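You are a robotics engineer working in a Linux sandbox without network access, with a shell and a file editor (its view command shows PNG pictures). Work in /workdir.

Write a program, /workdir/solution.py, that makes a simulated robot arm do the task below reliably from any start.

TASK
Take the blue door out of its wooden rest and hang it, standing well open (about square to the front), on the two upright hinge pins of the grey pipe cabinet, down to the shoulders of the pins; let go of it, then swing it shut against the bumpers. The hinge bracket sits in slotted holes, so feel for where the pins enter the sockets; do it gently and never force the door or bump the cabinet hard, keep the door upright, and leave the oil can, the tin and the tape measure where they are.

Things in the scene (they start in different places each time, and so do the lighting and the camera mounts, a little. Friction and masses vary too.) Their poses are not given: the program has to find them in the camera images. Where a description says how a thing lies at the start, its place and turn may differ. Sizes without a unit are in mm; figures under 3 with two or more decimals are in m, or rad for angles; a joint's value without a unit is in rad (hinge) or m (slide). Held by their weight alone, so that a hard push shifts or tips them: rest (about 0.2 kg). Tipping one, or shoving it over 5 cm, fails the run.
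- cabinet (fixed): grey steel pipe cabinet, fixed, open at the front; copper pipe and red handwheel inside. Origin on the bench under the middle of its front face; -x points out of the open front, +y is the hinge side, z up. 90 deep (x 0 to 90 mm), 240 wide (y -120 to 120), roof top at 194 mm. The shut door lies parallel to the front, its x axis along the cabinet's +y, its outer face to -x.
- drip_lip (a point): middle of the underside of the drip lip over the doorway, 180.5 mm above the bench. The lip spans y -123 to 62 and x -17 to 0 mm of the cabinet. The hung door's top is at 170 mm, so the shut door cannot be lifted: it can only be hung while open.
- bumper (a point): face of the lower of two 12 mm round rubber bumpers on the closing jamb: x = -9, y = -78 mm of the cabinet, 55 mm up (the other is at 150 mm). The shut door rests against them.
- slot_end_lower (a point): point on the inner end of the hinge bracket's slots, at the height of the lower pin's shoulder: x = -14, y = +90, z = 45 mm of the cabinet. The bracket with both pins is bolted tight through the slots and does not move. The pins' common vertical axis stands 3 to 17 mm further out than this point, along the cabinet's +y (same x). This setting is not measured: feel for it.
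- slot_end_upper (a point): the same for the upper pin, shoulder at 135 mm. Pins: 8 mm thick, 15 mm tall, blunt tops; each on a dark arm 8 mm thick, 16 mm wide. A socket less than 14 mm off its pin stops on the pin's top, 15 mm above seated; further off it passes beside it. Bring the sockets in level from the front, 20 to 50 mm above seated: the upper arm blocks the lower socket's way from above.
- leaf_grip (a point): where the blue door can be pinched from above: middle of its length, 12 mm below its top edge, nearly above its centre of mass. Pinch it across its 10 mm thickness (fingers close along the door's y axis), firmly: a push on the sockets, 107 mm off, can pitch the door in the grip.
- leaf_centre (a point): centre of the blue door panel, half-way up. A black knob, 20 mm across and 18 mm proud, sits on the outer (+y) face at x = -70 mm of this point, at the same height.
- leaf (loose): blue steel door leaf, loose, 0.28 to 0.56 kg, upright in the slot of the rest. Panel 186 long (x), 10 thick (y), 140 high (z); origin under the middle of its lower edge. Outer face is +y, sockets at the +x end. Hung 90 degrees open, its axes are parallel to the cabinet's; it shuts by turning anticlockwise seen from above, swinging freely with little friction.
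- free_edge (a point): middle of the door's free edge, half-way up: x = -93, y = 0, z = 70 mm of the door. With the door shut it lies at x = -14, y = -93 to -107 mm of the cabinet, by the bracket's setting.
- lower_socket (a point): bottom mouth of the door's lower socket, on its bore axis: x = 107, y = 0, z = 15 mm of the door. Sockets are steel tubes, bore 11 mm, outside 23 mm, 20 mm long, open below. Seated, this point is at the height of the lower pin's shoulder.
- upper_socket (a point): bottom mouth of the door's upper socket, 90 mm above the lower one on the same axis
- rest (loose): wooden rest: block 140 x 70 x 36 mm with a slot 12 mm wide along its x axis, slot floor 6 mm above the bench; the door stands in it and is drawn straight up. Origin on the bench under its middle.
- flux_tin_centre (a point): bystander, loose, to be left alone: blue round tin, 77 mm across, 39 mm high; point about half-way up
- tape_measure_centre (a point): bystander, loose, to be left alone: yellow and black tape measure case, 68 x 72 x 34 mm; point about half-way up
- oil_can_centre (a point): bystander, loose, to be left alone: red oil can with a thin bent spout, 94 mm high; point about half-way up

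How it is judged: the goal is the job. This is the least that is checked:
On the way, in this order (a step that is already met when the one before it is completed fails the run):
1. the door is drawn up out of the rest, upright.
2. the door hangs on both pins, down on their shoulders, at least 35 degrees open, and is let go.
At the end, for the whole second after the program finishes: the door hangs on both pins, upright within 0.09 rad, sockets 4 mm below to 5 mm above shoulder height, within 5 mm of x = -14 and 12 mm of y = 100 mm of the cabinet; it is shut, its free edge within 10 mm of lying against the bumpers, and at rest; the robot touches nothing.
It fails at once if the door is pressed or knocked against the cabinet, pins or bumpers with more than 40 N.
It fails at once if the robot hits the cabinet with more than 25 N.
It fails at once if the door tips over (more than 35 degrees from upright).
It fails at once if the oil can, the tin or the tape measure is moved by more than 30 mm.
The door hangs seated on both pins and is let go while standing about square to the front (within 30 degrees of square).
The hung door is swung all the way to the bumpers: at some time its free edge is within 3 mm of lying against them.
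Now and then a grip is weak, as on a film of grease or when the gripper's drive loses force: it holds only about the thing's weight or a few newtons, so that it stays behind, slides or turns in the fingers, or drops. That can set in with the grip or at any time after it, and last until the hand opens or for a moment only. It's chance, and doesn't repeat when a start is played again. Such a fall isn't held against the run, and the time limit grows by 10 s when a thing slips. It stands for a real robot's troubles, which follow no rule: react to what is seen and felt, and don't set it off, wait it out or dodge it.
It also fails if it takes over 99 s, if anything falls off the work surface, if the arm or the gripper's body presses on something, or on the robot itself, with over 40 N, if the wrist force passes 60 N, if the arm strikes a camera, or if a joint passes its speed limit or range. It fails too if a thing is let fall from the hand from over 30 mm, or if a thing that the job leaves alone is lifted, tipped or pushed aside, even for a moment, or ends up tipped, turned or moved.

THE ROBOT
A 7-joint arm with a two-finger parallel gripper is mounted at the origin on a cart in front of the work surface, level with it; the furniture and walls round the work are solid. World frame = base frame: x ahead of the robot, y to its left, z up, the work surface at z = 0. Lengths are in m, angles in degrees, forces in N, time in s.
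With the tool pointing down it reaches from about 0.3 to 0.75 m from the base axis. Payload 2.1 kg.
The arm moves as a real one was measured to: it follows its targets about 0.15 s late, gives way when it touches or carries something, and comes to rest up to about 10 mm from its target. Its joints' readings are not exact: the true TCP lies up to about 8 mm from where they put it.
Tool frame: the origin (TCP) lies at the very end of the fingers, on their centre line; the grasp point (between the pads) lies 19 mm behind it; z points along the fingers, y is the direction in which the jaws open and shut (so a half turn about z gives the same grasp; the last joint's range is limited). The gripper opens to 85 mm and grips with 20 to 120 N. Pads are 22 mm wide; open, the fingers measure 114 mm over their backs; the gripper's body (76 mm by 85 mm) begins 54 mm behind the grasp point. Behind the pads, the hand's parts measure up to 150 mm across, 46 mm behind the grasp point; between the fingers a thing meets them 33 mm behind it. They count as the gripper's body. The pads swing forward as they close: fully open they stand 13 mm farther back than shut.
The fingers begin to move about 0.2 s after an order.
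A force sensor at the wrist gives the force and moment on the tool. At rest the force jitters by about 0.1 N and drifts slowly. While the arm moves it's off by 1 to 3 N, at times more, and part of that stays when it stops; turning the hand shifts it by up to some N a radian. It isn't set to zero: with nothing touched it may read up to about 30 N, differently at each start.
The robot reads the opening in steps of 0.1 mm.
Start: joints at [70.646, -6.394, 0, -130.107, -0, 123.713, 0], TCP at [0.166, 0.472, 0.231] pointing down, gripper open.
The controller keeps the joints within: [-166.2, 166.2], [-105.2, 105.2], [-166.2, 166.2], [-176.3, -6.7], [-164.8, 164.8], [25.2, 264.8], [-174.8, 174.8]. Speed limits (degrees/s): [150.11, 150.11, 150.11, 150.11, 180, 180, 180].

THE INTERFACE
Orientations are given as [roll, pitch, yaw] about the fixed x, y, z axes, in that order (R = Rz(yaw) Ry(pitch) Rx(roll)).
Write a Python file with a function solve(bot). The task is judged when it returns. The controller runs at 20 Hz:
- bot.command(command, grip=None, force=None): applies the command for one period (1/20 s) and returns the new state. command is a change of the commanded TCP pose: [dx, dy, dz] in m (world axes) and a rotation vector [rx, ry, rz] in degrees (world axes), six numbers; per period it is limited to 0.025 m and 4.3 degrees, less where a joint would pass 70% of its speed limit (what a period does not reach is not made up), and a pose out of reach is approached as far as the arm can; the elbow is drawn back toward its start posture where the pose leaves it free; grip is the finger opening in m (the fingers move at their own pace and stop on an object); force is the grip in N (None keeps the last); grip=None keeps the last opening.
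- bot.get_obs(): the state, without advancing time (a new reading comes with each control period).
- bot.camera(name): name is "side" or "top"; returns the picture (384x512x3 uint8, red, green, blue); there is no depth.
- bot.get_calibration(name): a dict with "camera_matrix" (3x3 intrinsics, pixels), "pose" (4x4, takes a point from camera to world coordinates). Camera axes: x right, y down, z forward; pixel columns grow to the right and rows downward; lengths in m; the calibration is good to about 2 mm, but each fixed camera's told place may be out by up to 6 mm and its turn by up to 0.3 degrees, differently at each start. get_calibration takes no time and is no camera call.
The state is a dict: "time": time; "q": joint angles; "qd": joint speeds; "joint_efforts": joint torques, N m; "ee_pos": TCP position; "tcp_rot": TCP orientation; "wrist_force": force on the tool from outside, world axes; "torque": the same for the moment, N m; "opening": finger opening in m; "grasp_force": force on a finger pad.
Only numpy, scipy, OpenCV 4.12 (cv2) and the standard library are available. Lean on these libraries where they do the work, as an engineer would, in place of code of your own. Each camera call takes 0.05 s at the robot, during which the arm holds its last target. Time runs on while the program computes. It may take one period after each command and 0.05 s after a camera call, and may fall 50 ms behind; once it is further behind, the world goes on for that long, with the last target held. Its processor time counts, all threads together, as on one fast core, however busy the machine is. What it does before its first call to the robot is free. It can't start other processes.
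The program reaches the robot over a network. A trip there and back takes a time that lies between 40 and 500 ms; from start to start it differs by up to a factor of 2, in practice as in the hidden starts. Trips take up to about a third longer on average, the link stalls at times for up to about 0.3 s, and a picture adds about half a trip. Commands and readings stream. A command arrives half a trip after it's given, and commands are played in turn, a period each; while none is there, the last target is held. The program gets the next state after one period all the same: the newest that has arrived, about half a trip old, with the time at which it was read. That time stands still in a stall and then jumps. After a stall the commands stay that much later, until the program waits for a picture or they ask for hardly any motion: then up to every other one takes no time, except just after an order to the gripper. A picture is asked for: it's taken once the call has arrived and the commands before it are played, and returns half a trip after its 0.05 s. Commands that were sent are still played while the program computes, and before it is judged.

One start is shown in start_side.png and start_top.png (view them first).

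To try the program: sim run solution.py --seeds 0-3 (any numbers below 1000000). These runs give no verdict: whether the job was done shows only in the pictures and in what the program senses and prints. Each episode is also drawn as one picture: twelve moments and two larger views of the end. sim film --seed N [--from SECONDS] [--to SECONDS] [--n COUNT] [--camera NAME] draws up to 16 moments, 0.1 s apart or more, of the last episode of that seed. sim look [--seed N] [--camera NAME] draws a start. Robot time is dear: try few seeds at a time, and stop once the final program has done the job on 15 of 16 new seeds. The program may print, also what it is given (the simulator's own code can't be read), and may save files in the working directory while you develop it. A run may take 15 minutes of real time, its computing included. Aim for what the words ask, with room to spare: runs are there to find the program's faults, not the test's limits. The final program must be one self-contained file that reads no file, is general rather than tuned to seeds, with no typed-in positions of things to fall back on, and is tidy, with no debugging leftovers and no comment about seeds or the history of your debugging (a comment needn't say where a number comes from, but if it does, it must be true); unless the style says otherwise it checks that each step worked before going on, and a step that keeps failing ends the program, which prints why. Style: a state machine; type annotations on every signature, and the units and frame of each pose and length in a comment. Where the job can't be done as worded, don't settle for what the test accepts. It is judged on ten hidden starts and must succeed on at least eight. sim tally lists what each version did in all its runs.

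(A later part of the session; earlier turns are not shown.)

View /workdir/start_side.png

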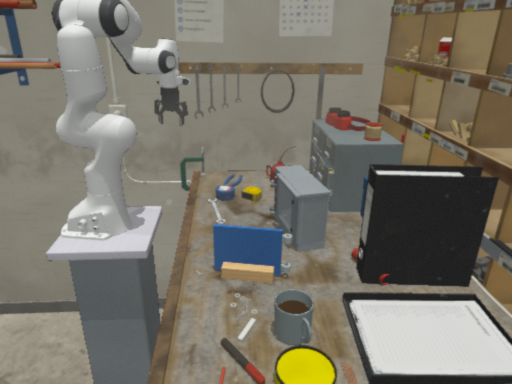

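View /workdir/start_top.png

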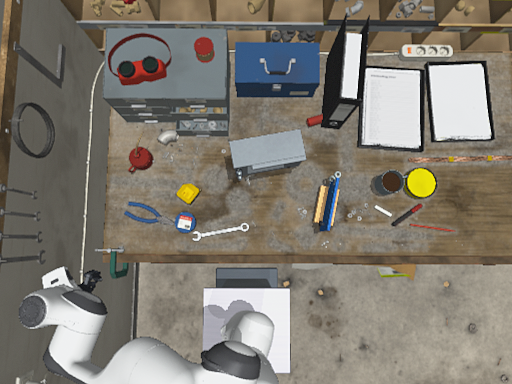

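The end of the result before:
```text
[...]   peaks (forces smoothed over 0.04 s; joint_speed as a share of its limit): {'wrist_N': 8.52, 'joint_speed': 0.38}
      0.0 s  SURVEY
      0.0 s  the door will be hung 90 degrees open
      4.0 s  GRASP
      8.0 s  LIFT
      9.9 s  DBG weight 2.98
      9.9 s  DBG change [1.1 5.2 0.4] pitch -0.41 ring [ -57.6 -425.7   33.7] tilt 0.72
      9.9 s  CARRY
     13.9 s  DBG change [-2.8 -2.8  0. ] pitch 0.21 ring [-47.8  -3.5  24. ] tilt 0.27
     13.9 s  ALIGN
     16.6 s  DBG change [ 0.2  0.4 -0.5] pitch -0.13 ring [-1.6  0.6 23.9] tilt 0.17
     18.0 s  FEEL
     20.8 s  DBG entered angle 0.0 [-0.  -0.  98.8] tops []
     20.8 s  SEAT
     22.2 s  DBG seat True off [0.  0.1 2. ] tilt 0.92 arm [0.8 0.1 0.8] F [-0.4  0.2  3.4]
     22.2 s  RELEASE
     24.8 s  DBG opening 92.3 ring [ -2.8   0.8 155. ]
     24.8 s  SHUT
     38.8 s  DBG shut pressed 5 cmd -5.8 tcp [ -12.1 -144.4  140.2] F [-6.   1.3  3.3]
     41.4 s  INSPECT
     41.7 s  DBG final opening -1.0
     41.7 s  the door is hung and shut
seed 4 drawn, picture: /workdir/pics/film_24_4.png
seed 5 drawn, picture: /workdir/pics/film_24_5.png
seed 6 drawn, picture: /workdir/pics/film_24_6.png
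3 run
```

```bash
cd /workdir; cat > dev/pics.py <<'E'
import sys,pickle;sys.path[:0]=['dev','.']
from solution import *
rows=[]
for a in sys.argv[1:]:
    s,ids=a.split(':');d=pickle.load(open(f'data/r{s}.pkl','rb'));row=[]
    for i in map(int,ids.split(',')):
        for n,im,k,door in d['pics'][2*i:][:2]:
            v=View(None,None,d['cal'][n]['camera_matrix'],d['cams'][n]);c=v.project(apply(d['hinge'],[-.07,-.04,.11])).astype(int)-[48,48]
            row.append(cv2.resize(im[c[1]:c[1]+96,c[0]:c[0]+96,::-1],None,fx=3.3,fy=3.3,interpolation=2))
    rows.append(np.hstack(row))
cv2.imwrite('/tmp/z.png',np.vstack(rows))
E
python3 dev/pics.py 0:4,5,6 2:4,5,6 4:4,5,6 5:4,5,6; python3 dev/show.py 5 RELEASE; sim film --seed 4 --from 37 --to 41 --n 4 --camera side
```

View /tmp/z.png

View /tmp/p.png

```text
picture: /workdir/pics/part_0_4.png
```

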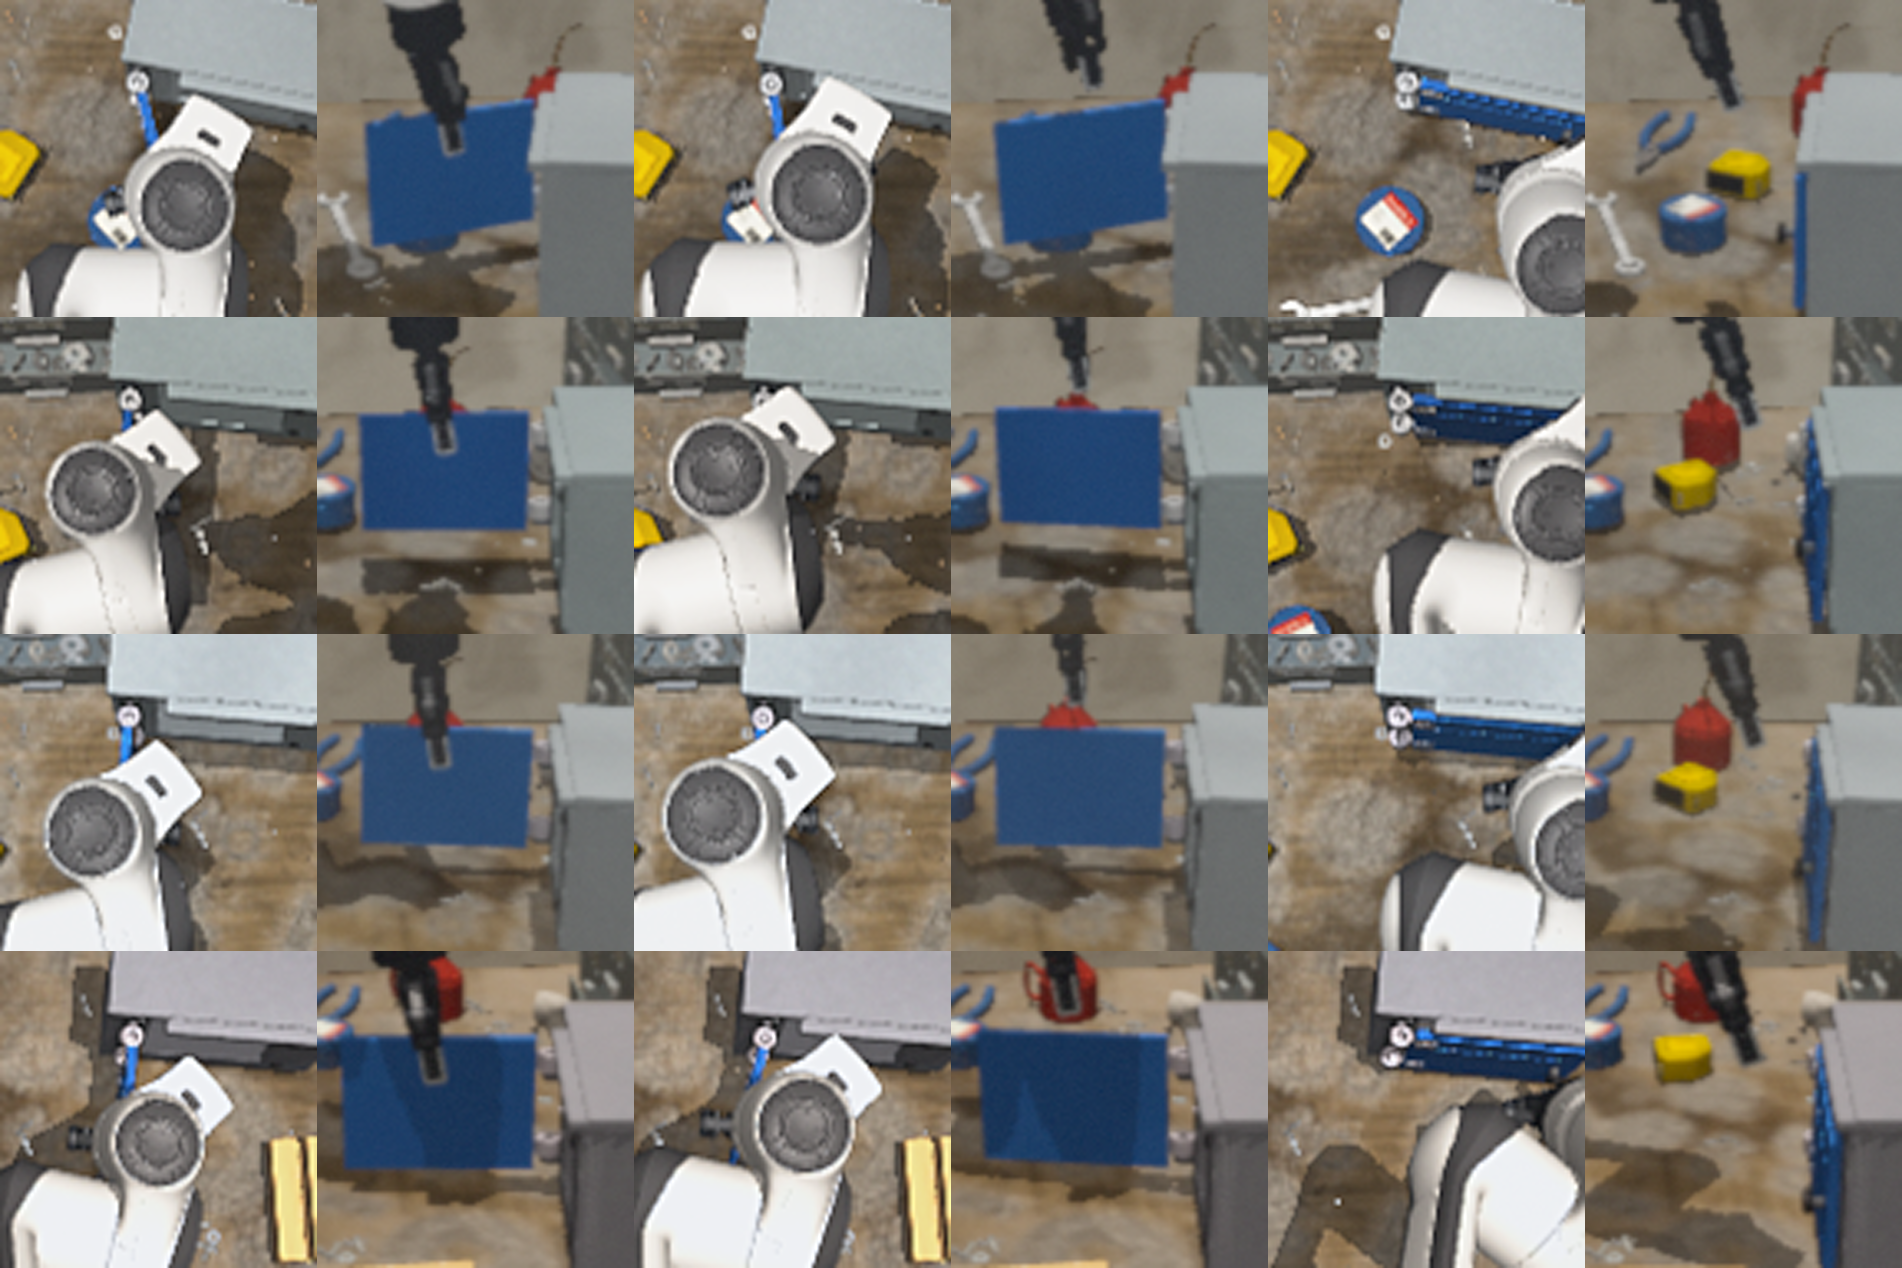

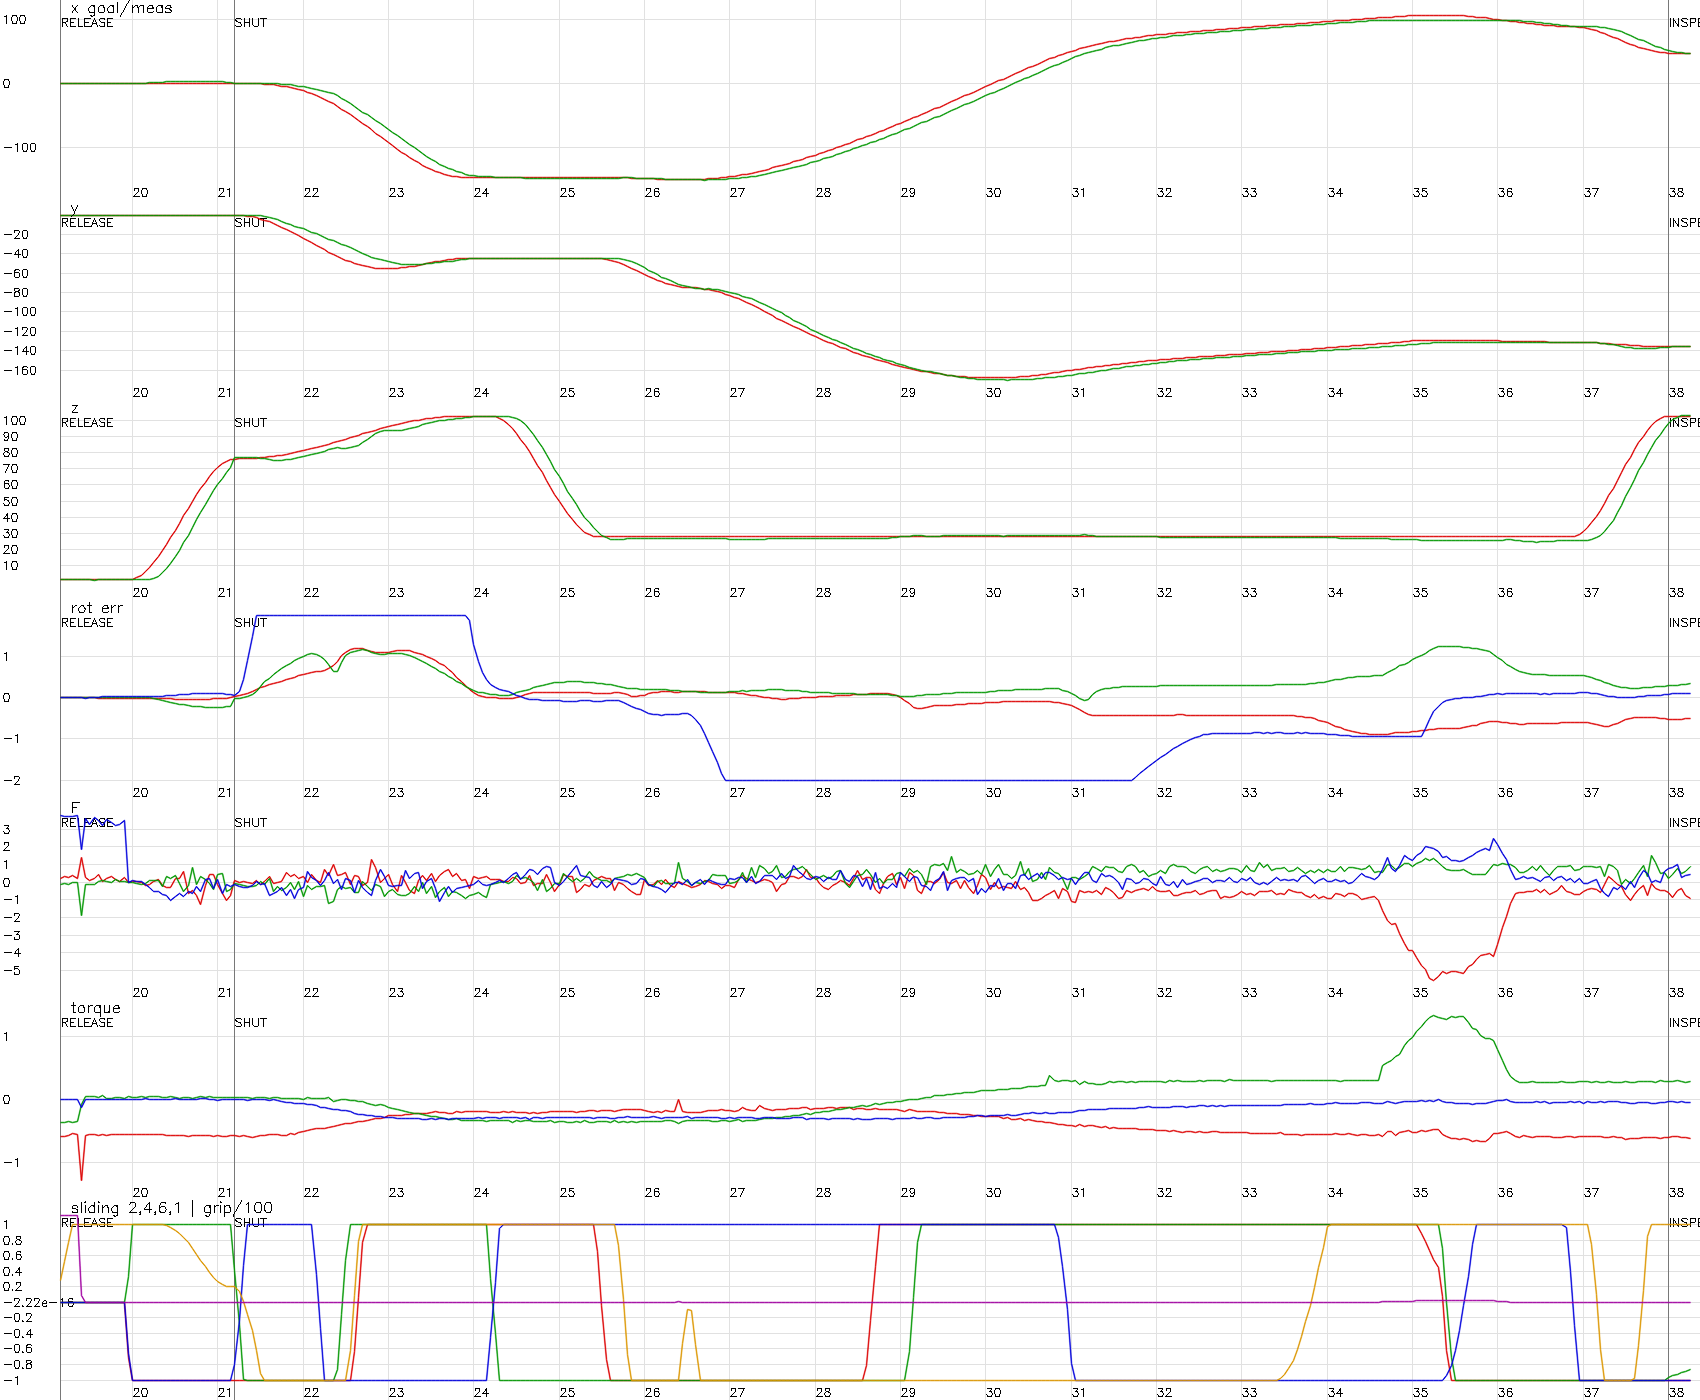

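```bash
cd /workdir; python3 - <<'E'
s=open('solution.py').read()
a=s.index('# ---------------------------------------------------------------------------- the job')
s=s[:a]+'''# ---------------------------------------------------------------------------- the job

class State(Enum):
    SURVEY = auto()
    GRASP = auto()
    LIFT = auto()
    CARRY = auto()
    ALIGN = auto()
    FEEL = auto()
    SEAT = auto()
    RELEASE = auto()
    SHUT = auto()
    INSPECT = auto()
    BACK_OUT = auto()
    REGRIP = auto()
    FIND_DOOR = auto()
    DONE = auto()


class DoorHanger:
    """The state machine: each state's method does a step, checks it and names the next state."""

    MAX_VISITS = 4

    def __init__(self, bot: Any) -> None:
        self.bot = bot
        self.arm = Arm(bot)
        self.home = self.arm.tcp  # world pose from which the arm hides nothing
        self.cameras: dict[str, Array] = {}  # refined poses, camera to world
        self.cabinet = np.eye(4)  # world pose
        self.hinge = np.eye(4)  # world pose, see door_on_hinge
        self.standing = np.eye(4)  # world pose of the door where it waits to be picked up
        self.in_hand = np.eye(4)  # pose of the door in the tool frame
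        self.opening = np.pi / 2  # rad, of the door on its hinge

    def run(self) -> None:
        steps: dict[State, Callable[[], State]] = {
            State.SURVEY: self.survey, State.GRASP: self.grasp, State.LIFT: self.lift,
            State.CARRY: self.carry, State.ALIGN: self.align, State.FEEL: self.feel,
            State.SEAT: self.seat, State.RELEASE: self.release, State.SHUT: self.shut,
            State.INSPECT: self.inspect, State.BACK_OUT: self.back_out,
            State.REGRIP: self.regrip, State.FIND_DOOR: self.find_door}
        visits = dict.fromkeys(steps, 0)
        state = State.SURVEY
        while state is not State.DONE:
            visits[state] += 1
            if visits[state] > self.MAX_VISITS:
                raise Failure(f"{state.name} keeps failing")
            self.report(state.name)
            state = steps[state]()
        self.report("the door is hung and shut")

    # Poses

    @property
    def door(self) -> Array:
        """World pose of the held door by the joints' readings."""
        return self.arm.tcp @ self.in_hand

    @property
    def seated(self) -> Array:
        """World pose the door should have on the pins."""
        return door_on_hinge(self.hinge, self.opening)

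    def holding(self, door: Array) -> Array:
        """World pose of the TCP that puts the held door at the world pose `door`."""
        return door @ np.linalg.inv(self.in_hand)

    def before_pins(self, distance: float) -> Array:
        """World pose of the door at hover height, `distance` m in front of the pins."""
        return pose(-distance * self.cabinet[:3, 0]) @ raised(self.seated, HOVER)

    def off_seat(self, door: Array) -> Array:
        """Where the sockets are from seated (m, cabinet axes) for a world pose of the door."""
        return (apply(door, SOCKETS) - apply(self.seated, SOCKETS)) @ self.cabinet[:3, :3]

    def on_pins(self, door: Array) -> bool:
        """Whether a world pose of the door has the pins inside the sockets."""
        x, y, z = self.off_seat(door)
        return bool(np.hypot(x, y) < 0.008 and -0.005 < z < PIN_HEIGHT - 0.002
                    and tilt_of(door) < np.radians(3.2))

    def grip_pose(self, door: Array) -> Array:
        """World pose of the TCP for pinching the door, off centre if the cabinet is in the way."""
        knuckles = np.array([[x, y, 0] for x in (-0.03, 0.012)
                             for y in (-0.068, 0.068)])  # m, door frame
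        for back in np.arange(0, 0.041, 0.005):
            x, y, _ = apply(np.linalg.inv(self.cabinet) @ door, knuckles - [back, 0, 0]).T
            if np.all((x < -0.03) | (np.abs(y) > 0.136)):
                break
        return (door @ pose([-back, 0, GRIP_Z], pitch=-GRIP_LEAN, roll=np.pi)
                @ pose([0, 0, PAD_BEHIND_TCP]))

    def pusher(self, opening: float, gap: float = 0.0) -> Array:
        """World pose of the TCP with the shut fingers `gap` m off the door's outer face."""
        touch = [-0.035, DOOR_HALF[1] + 0.0105 + gap, 0.110]  # m, door frame: clear of the knob
        return door_on_hinge(self.hinge, opening) @ pose(touch, -np.pi / 2, -PUSH_LEAN, np.pi)

    # Sensing

    def report(self, text: str) -> None:
        print(f"{self.arm.state['time']:5.1f} s  {text}")

    def look(self) -> tuple[View, View]:
        """The top and side views."""
        return (take_view(self.bot, "top", self.cameras.get("top")),
                take_view(self.bot, "side", self.cameras.get("side")))

    def hand_empty(self) -> bool:
        """Whether the fingers have shut on nothing."""
        return self.arm.state["opening"] < 0.005

    def pinched(self) -> bool:
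        """Whether the fingers are shut on the panel with their full force."""
        state = self.arm.state
        return 0.005 < state["opening"] < 0.014 and state["grasp_force"] > GRIP_FORCE / 2

    def sight_door(self) -> Array | None:
        """World pose of the door between the fingers by the cameras, or None if not seen."""
        return find_held_door(*self.look(), self.cabinet, self.door)

    def grip_holds(self, tolerance: float) -> bool:
        """Measure the door in the hand afresh; False if the grip is weak or it has slipped.

        `tolerance` (m) is how far the door may be from where it is expected.
        """
        expected, seen = self.door, self.sight_door()
        slipped = False
        if seen is None:
            self.report("the cameras do not show the door in the hand")
        else:
            grip = pose([0, 0, GRIP_Z])
            x, y, z, _, pitch, _ = twist_between(grip, np.linalg.inv(expected) @ seen @ grip)
            self.report(f"DBG change {x*1e3:.1f} {y*1e3:.1f} {z*1e3:.1f} pitch {np.degrees(pitch):.2f}")
            slipped = np.hypot(x, z) > tolerance or abs(pitch) > np.radians(2)
            if abs(pitch) < np.radians(0.7):  # the joints tell the pitch better than this
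                seen = pose(apply(seen, RING) - apply(expected, RING)) @ expected
            self.in_hand = np.linalg.inv(self.arm.tcp) @ seen
        if slipped:
            self.report("the door has slipped in the fingers")
        elif not self.pinched():
            self.report("the grip is weak or lost")
        return self.pinched() and not slipped

    # Moves

    def lower(self, height: float, force: float, speed: float) -> float:
        """Next goal height (m) when coming down at up to `speed` m/s to press with `force` N."""
        return height - speed * PERIOD * float(np.clip(1 - self.arm.force[2] / force, -1, 1))

    def press_down(self, door: Array, support: Array, force: float, speed: float,
                   depth: float) -> None:
        """Lower the door from the world pose `door` until it bears `force` N on something.

        `support` (m, door frame) is where it should land, within `depth` m at `speed` m/s.
        """
        height, bearing = 0.0, 0
        for _ in range(round((depth / speed + 1.5) / PERIOD)):
            height = max(self.lower(height, force, speed), -depth)
            self.arm.step(self.holding(raised(door, height)), support=apply(self.door, support))
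            bearing = bearing + 1 if self.arm.force[2] > 0.75 * force else 0
            if bearing >= 5:
                return

    def pinch(self, grip: Array, door: Array) -> bool:
        """Shut the fingers, sent to the world pose `grip`, on the door at the world pose `door`."""
        arm = self.arm
        for _ in range(2):
            arm.tare()
            arm.set_fingers(0.0)
            if self.pinched():
                # The pads turn the door into their own plane; it keeps its height and pitch.
                planned = np.linalg.inv(grip) @ door
                x, _, z, _, pitch, _ = twist_between(np.eye(4),
                                                     np.linalg.inv(arm.tcp @ planned) @ door)
                self.in_hand = planned @ pose([x, 0, z], pitch=pitch)
                return True
            self.report("the grip is not firm")
            arm.set_fingers(LOOSE_OPENING)
        return False

    def loosen(self) -> None:
        """Let go of the supported door, with the fingers at first close enough to steady it."""
        arm = self.arm
        arm.relax()
        arm.set_fingers(2 * DOOR_HALF[1] + 0.004)
        arm.tare()

    def pinch_afresh(self, door: Array) -> bool:
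        """Open the fingers round the supported door (world pose) and grip it anew."""
        arm = self.arm
        self.loosen()
        arm.set_fingers(LOOSE_OPENING)
        grip, across = self.grip_pose(door), door[:3, 1]
        grip[:3, 3] += across * (across @ (arm.tcp - grip)[:3, 3])  # stay centred on the panel
        if not arm.move(grip, 0.04, force_limit=7.0):
            return False
        arm.settle(0.0012, 1.0)
        return self.pinch(grip, door)

    # States: the job

    def survey(self) -> State:
        """Find the cabinet, the pins, the door and what stands in its way."""
        self.cabinet, self.standing, top, side = fit_scene(*self.look())
        self.cameras = {"top": top.pose, "side": side.pose}
        self.hinge = find_hinge(top, self.cabinet)
        self.opening = choose_opening(top, self.hinge)
        self.report(f"the door will be hung {np.degrees(self.opening):.0f} degrees open")
        return State.GRASP

    def grasp(self) -> State:
        """Straddle the standing door from above and pinch it."""
        arm, grip = self.arm, self.grip_pose(self.standing)
        arm.opening = STRADDLE_OPENING
        arm.swing(raised(grip, TRAVEL_Z - grip[2, 3]))
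        arm.tare()
        arm.go(raised(grip, 0.06), 0.15)
        arm.settle(0.002, 1.0)
        arm.tare()
        if not arm.move(grip, 0.05, force_limit=7.0):
            self.report("the fingers met something on the way down")
            return State.FIND_DOOR
        arm.settle(0.0012, 1.5)
        return State.LIFT if self.pinch(grip, self.standing) else State.FIND_DOOR

    def lift(self) -> State:
        """Draw the door straight up, weigh it and see that it came along."""
        arm = self.arm
        arm.goal, arm.load = arm.tcp, float(np.mean(DOOR_WEIGHT))
        arm.go(raised(arm.goal, SEATED_Z + HOVER + 0.006 - self.standing[2, 3]), 0.05)
        arm.wait(0.5)
        arm.load = float(np.clip(-arm.tare()[2], *DOOR_WEIGHT))
        return State.CARRY if self.grip_holds(0.008) else State.REGRIP

    def carry(self) -> State:
        """Take the door along the cabinet's front to a place before the pins."""
        arm = self.arm
        too_far_in = self.off_seat(self.door)[0] + STANDOFF
        if too_far_in > 0.005:
            arm.go(pose(-too_far_in * self.cabinet[:3, 0]) @ arm.goal, 0.12)
        arm.go(self.holding(self.before_pins(STANDOFF)), 0.15)
        arm.settle(0.002, 1.0)
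        arm.tare()
        return State.ALIGN if self.grip_holds(0.008) else State.REGRIP

    def align(self) -> State:
        """Bring the sockets in level and put the upper one over its pin by sight."""
        arm = self.arm
        arm.go(self.holding(self.before_pins(0.022)), 0.05)
        if not arm.move(self.holding(self.before_pins(0.002)), 0.025, force_limit=6.0):
            self.report("the sockets met something on the way in")
            return State.BACK_OUT
        arm.settle(0.001, 1.0)
        if not self.grip_holds(0.004):
            return State.BACK_OUT
        arm.go(self.holding(self.before_pins(0.0)), 0.02)
        arm.settle(0.0005, 1.5)
        arm.tare()
        return State.FEEL

    def feel(self) -> State:
        """Come down on the pins and slide over their tops in a spiral until they enter."""
        arm = self.arm
        height, angle = HOVER, 0.0  # m above seated, rad along the spiral
        tops: list[float] = []  # m above seated at which the sockets bore on the pins
        for _ in range(round(FEEL_TIME / PERIOD)):
            above = self.off_seat(self.door)[2]
            if above < PIN_HEIGHT - 0.006:
                self.report(f"DBG entered angle {angle:.1f} {np.round(self.off_seat(self.door)*1e3,1)} tops {np.round(np.array(tops[::10])*1e3,1)}")
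                seen = self.sight_door()
                if seen is not None: self.report(f"DBG seen {np.round(self.off_seat(seen)*1e3,1)} tilt {np.degrees(tilt_of(seen)):.2f}")
                if seen is None or self.on_pins(seen):
                    return State.SEAT
                break
            if arm.force[2] > FEEL_FORCE / 2:
                tops.append(above)
            if len(tops) > 6 and above > np.median(tops[-30:]) - 0.002:
                angle += SPIRAL_SPEED * PERIOD / max(SPIRAL_GROWTH * angle, 0.001)
            height = max(self.lower(height, FEEL_FORCE, 0.007), -0.005)
            offset = SPIRAL_GROWTH * angle * np.array([np.cos(angle), np.sin(angle), 0])
            arm.step(self.holding(pose(offset + [0, 0, height]) @ self.seated), trim=True,
                     support=apply(self.door, SOCKETS))
            if np.linalg.norm(arm.force) > 15:
                break
        self.report("the pins did not enter")
        return State.BACK_OUT

    def seat(self) -> State:
        """Lower the door until the shoulders carry it, and see that it is down."""
        arm = self.arm
        upright = pose(apply(self.door, SOCKETS) - apply(self.seated, SOCKETS)) @ self.seated
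        self.press_down(upright, SOCKETS, 4.0, 0.012, 0.025)
        seen = self.sight_door()
        door = self.door if seen is None else seen
        self.report(f"DBG seat {seen is not None} off {np.round(self.off_seat(door)*1e3,1)} tilt {np.degrees(tilt_of(door)):.2f} arm {np.round(self.off_seat(self.door)*1e3,1)} F {arm.force.round(1)}")
        if not self.on_pins(door):
            self.report("the door is not on the pins")
            return State.BACK_OUT
        if self.off_seat(door)[2] < 0.006:
            return State.RELEASE
        self.report("the door is stuck part of the way down")
        return State.SEAT if self.pinch_afresh(door) else State.FIND_DOOR

    def release(self) -> State:
        """Let go, rise clear of the door and see that it hangs by itself."""
        arm = self.arm
        self.loosen()
        arm.set_fingers(STRADDLE_OPENING)
        arm.go(raised(arm.goal, 0.215 - arm.goal[2, 3]), 0.08)
        opening = find_opening(*self.look(), self.hinge)
        self.report(f"DBG opening {np.degrees(opening or 9):.1f}")
        if opening is None:
            return State.FIND_DOOR
        self.opening = opening
        return State.SHUT

    def shut(self) -> State:
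        """Push the door round with the fingertips until the bumpers are felt."""
        arm = self.arm
        arm.opening = 0.0
        start = self.pusher(self.opening, gap=0.03)
        arm.go(raised(start, 0.075), 0.12)
        arm.wait(0.3)
        arm.tare()
        if not arm.move(start, 0.08, force_limit=7.0):
            self.report("the fingers met something on the way down")
            return State.FIND_DOOR
        arm.go(self.pusher(self.opening), 0.04)
        opening, rate = self.opening, 0.0  # rad, rad/s
        landing, pressed = False, 0
        while opening > np.radians(-14) and pressed < 5:
            if not landing and opening < np.radians(10):
                landing = True
                arm.tare()  # turning the hand has shifted the reading
            resistance = arm.force @ door_on_hinge(self.hinge, opening)[:3, 1]
            if resistance > 14:
                break
            pressed = pressed + 1 if landing and resistance > SHUT_FORCE else 0
            rate = min(rate + 0.4 * PERIOD, float(np.clip(0.9 * opening, 0.07, 0.35)))
            if not pressed:
                opening -= rate * PERIOD
            arm.step(self.pusher(opening))
        self.report(f"DBG shut pressed {pressed} cmd {np.degrees(opening):.1f} tcp {np.round(apply(np.linalg.inv(self.hinge), arm.tcp[:3, 3])*1e3,1)} F {arm.force.round(1)}")
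        if not pressed:
            self.report("the bumpers were not felt where they should be")
        # Ease off slowly, so that the rubber does not throw the door back.
        arm.move(self.pusher(opening, gap=0.02), 0.015, force_limit=30.0)
        arm.go(raised(self.pusher(opening, gap=0.08), 0.075), 0.1)
        return State.INSPECT

    def inspect(self) -> State:
        """See that the door has stayed shut."""
        self.arm.wait(0.5)
        opening = find_opening(*self.look(), self.hinge)
        self.report(f"DBG final opening {np.degrees(opening or 9):.1f}")
        if opening is None:
            return State.FIND_DOOR
        if opening < np.radians(1.5):
            return State.DONE
        self.report(f"the door is still {np.degrees(opening):.0f} degrees open")
        self.opening = opening
        return State.SHUT

    # States: recovery

    def back_out(self) -> State:
        """Lift the sockets off the pins and draw back, unless the door has dropped onto them."""
        arm = self.arm
        for _ in range(2):
            seen = self.sight_door()
            if self.hand_empty():
                return State.FIND_DOOR
            if seen is not None:
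                self.in_hand = np.linalg.inv(arm.tcp) @ seen
                if self.on_pins(seen):
                    return State.SEAT
            rise = HOVER - self.off_seat(self.door)[2]
            if rise < 0.004:
                break
            arm.go(raised(arm.tcp, rise), 0.03)
            arm.wait(0.3)
        arm.go(pose(-0.03 * self.cabinet[:3, 0]) @ arm.goal, 0.05)
        return State.REGRIP

    def regrip(self) -> State:
        """Stand the door on its lower edge, open the hand round it and grip it anew."""
        arm = self.arm
        if self.hand_empty():
            return State.FIND_DOOR
        height = self.door[2, 3]
        if np.hypot(*self.off_seat(self.door)[:2]) < 0.08:
            # The bench is clear just inside the door's swing.
            spot = door_on_hinge(self.hinge @ pose([-0.03, -0.03, 0]), self.opening)
        else:
            spot = pose(self.door[:3, 3], yaw_of(self.door))
        spot[2, 3] = height
        arm.go(self.holding(spot), 0.08)
        self.press_down(spot, np.zeros(3), arm.load + 1.0, 0.03, height + 0.015)
        seen = self.sight_door()
        if seen is None or self.hand_empty():
            return State.FIND_DOOR
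        self.report(f"DBG standing {seen[:3,3].round(4)} tilt {np.degrees(tilt_of(seen)):.2f}")
        self.standing = pose(seen[:3, 3], yaw_of(seen))
        return State.LIFT if self.pinch_afresh(self.standing) else State.FIND_DOOR

    def find_door(self) -> State:
        """Get the empty hand out of the way and look where the door is."""
        arm = self.arm
        arm.relax()
        arm.set_fingers(STRADDLE_OPENING)
        arm.tare()
        arm.go(raised(arm.goal, TRAVEL_Z - arm.goal[2, 3]), 0.12)
        arm.swing(self.home)
        arm.wait(0.3)
        top, side = self.look()
        opening = find_opening(top, side, self.hinge)
        if opening is not None:
            self.opening = opening
            arm.swing(raised(self.pusher(opening, gap=0.03), 0.1))
            arm.tare()
            return State.SHUT
        self.standing = fit_standing_door(top, side)
        return State.GRASP


def solve(bot: Any) -> None:
    try:
        DoorHanger(bot).run()
    except Failure as failure:
        print(f"stopped: {failure}")
'''
s=s.replace('''STRADDLE_OPENING = 0.055  # m
''','''STRADDLE_OPENING = 0.055  # m
LOOSE_OPENING = 0.028  # m: off the panel, but near enough to keep it from falling over
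''')
s=s.replace('''REST_FLOOR_Z = 0.006''','''DOOR_WEIGHT = (2.7, 5.5)  # N, range
REST_FLOOR_Z = 0.006''')
s=s.replace('''SHUT_FORCE =''','''FEEL_TIME = 16.0  # s for one search
SPIRAL_GROWTH = 0.0018 / (2 * np.pi)  # m per rad
SPIRAL_SPEED = 0.006  # m/s
SHUT_FORCE =''')
s=s.replace('''    for gap in (0.015, 0.008, 0.002):  # m, from the door's face''','''    for gap, least in ((0.015, 72), (0.008, 65), (0.002, 62)):  # m from the door's face, degrees''').replace("if opening > np.radians(63):","if opening > np.radians(least):")
s=s.replace('''    def settle(self''','''    def swing(self, goal: Array) -> None:
        """Go to `goal` (world pose) in an arc round the base, above everything on the bench."""
        start, whole = self.goal, twist_between(self.goal, goal)
        ends = np.array([start[:2, 3], goal[:2, 3]])
        radii, bearings = np.hypot(*ends.T), np.arctan2(ends[:, 1], ends[:, 0])
        duration = max(np.ptp(bearings) / 0.7, np.linalg.norm(whole[3:]) / 0.7) + 0.5
        for share in eased(duration):
            radius, bearing = (np.interp(share, (0, 1), values) for values in (radii, bearings))
            waypoint = displace(start, whole * share)
            waypoint[:2, 3] = radius * np.cos(bearing), radius * np.sin(bearing)
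            self.step(waypoint)

    def relax(self) -> None:
        """Stop pushing and carrying, so that the arm stays put when the fingers open."""
        self.goal, self.load = self.tcp, 0.0
        self.sliding[:], self.trim[:] = 0, 0

    def settle(self''')
s=s.replace('''        for share in np.linspace(0, 1, round(duration / PERIOD) + 1)[1:]:
            self.step(displace(start, whole * share ** 2 * (3 - 2 * share)))''','''        for share in eased(duration):
            self.step(displace(start, whole * share))''')
s=s.replace('''class Arm:''','''def eased(duration: float) -> Array:
    """The share of a smooth move of `duration` s that is done after each period."""
    time = np.linspace(0, 1, round(duration / PERIOD) + 1)[1:]
    return time ** 2 * (3 - 2 * time)


class Arm:''')
s=s.replace('''def find_hinge(''','''def fit_standing_door(top: View, side: View) -> Array:
    """World pose of the standing door, from views that already agree."""
    door = search_standing_door(top, side)
    for reach in (3, 2):
        matches = [(view, match_standing_door(view, door, reach)) for view in (top, side)]

        def misfit(x: Array) -> Array:
            moved = displace(door, np.r_[x[:3], 0, 0, x[3]])
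            return np.concatenate([match.misfit(view, moved) for view, match in matches] + [x])

        x = least_squares(misfit, np.zeros(4), x_scale=0.003, max_nfev=8).x
        door = displace(door, np.r_[x[:3], 0, 0, x[3]])
    return door


def find_hinge(''')
s=s.replace('''            outline = door_edges(view, door)
            matches.append((match_edges(view, cabinet, cabinet_edges(name), cabinet_reach, False),
                            match_edges(view, door, outline[outline[:, 0, 2] > 0.04], reach, True)))''','''            matches.append((match_edges(view, cabinet, cabinet_edges(name), cabinet_reach, False),
                            match_standing_door(view, door, reach)))''')
s=s.replace('''def search_cabinet(''','''def match_standing_door(view: View, door: Array, reach: float) -> EdgeMatch:
    """Match the part of the door's outline that stands above the rest."""
    outline = door_edges(view, door)
    return match_edges(view, door, outline[outline[:, 0, 2] > 0.04], reach, True)


def search_cabinet(''')
s=s.replace("def find_opening(top: View, side: View, cabinet: Array, hinge: Array)","def find_opening(top: View, side: View, hinge: Array)").replace("np.arange(-1, 125, 0.5)","np.arange(-4, 125, 0.5)")
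open('solution.py','w').write(s)
E
cat > dev/inj_off.txt <<'E'

_fh=find_hinge
def find_hinge(top,cab):
    a=float(top.image[::7,::7].sum())%6.283;print('INJECT hinge offset',np.round([3*np.cos(a),3*np.sin(a)],1))
    return _fh(top,cab)@pose([.003*np.cos(a),.003*np.sin(a),0])
E
sh dev/go.sh 7-9 dev/inj_off.txt
```

```text
seed 7: ran (57.1 s, 0.52 s of it while the program computed)
  peaks (forces smoothed over 0.04 s; joint_speed as a share of its limit): {'wrist_N': 10.95, 'joint_speed': 0.37}
      0.0 s  SURVEY
    INJECT hinge offset [ 2.7 -1.3]
      0.0 s  the door will be hung 90 degrees open
      0.0 s  GRASP
      8.3 s  LIFT
     10.2 s  DBG change 0.6 6.4 -0.1 pitch -0.81
     10.2 s  CARRY
     13.6 s  DBG change -2.7 -4.4 1.8 pitch 1.52
     13.6 s  ALIGN
     16.6 s  DBG change -0.3 0.8 -1.1 pitch -0.64
     18.0 s  FEEL
     32.6 s  DBG entered angle 22.0 [-4.2  0.8  9. ] tops [17.  17.1 16.8 16.9 16.9 17.  16.8 16.9 17.  17.2 16.9 16.8 16.9 17.
     16.8 16.9 16.9 17.  17.2 16.8]
     32.6 s  DBG seen [-3.2  0.5  8.4] tilt 1.10
     32.6 s  SEAT
     35.0 s  DBG seat True off [-2.6  0.3  3.1] tilt 1.49 arm [-3.8  0.7  1.6] F [-0.1  0.9  3.4]
     35.0 s  RELEASE
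     38.2 s  DBG opening 83.5
     38.2 s  SHUT
     51.7 s  DBG shut pressed 5 cmd -6.1 tcp [ -11.  -144.4  140.3] F [-5.9 -0.   2.5]
     54.6 s  INSPECT
     55.1 s  DBG final opening -0.5
     55.1 s  the door is hung and shut
seed 8: ran (48.0 s, 0.49 s of it while the program computed)
  peaks (forces smoothed over 0.04 s; joint_speed as a share of its limit): {'wrist_N': 6.85, 'joint_speed': 0.36}
      0.0 s  SURVEY
    INJECT hinge offset [-1.4 -2.7]
      0.0 s  the door will be hung 90 degrees open
      0.0 s  GRASP
      8.9 s  LIFT
     10.8 s  DBG change 0.9 0.0 0.3 pitch -0.31
     10.8 s  CARRY
     15.5 s  DBG change -0.6 -0.4 1.7 pitch -0.38
     15.5 s  ALIGN
     18.2 s  DBG change -0.4 -0.4 -1.7 pitch -0.11
     19.9 s  FEEL
     23.9 s  DBG entered angle 7.3 [0.8 1.4 8.6] tops [15.6 15.5 15.4 15.4]
     23.9 s  DBG seen [1.2 1.  7.1] tilt 0.09
     23.9 s  SEAT
     26.1 s  DBG seat True off [1.7 0.7 1. ] tilt 0.48 arm [1.6 1.5 0.4] F [0.  0.2 3.5]
     26.1 s  RELEASE
     29.3 s  DBG opening 83.5
     29.3 s  SHUT
     42.8 s  DBG shut pressed 5 cmd -6.3 tcp [  -8.6 -143.7  140. ] F [-6.2 -1.3  2.2]
     45.7 s  INSPECT
     46.2 s  DBG final opening -2.2
     46.2 s  the door is hung and shut
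seed 9: ran (57.03 s, 0.5 s of it while the program computed)
  peaks (forces smoothed over 0.04 s; joint_speed as a share of its limit): {'wrist_N': 9.85, 'joint_speed': 0.38}
      0.0 s  SURVEY
    INJECT hinge offset [3. 0.]
      0.0 s  the door will be hung 90 degrees open
      0.0 s  GRASP
      8.0 s  LIFT
      9.9 s  DBG change 1.5 6.0 -0.4 pitch -0.08
      9.9 s  CARRY
     14.0 s  DBG change 0.1 -2.8 3.2 pitch 0.11
     14.0 s  ALIGN
     16.6 s  DBG change -1.2 -0.0 -0.2 pitch -0.07
     19.2 s  FEEL
     33.6 s  DBG entered angle 22.0 [-4.9 -0.4  8.8] tops [17.9 17.8 17.8 17.8 17.8 17.9 17.8 17.7 17.6 17.7 17.7 18.1 17.8 17.7
     17.8 17.6 17.7 17.9 17.8 17.8 18.1 17.5]
     33.6 s  DBG seen [-4.   0.   8.3] tilt 0.54
     33.6 s  SEAT
     35.6 s  DBG seat True off [-5.3 -0.2  3.1] tilt 0.57 arm [-4.1 -0.2  2.4] F [1.8 0.6 3.3]
     35.6 s  RELEASE
     38.8 s  DBG opening 84.5
     38.8 s  SHUT
     51.9 s  DBG shut pressed 5 cmd -4.5 tcp [ -12.6 -144.1  140.3] F [-5.7  0.8  2.7]
     54.8 s  INSPECT
     55.3 s  DBG final opening -0.3
     55.3 s  the door is hung and shut
seed 7 drawn, picture: /workdir/pics/film_27_7.png
seed 8 drawn, picture: /workdir/pics/film_27_8.png
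seed 9 drawn, picture: /workdir/pics/film_27_9.png
3 run
```

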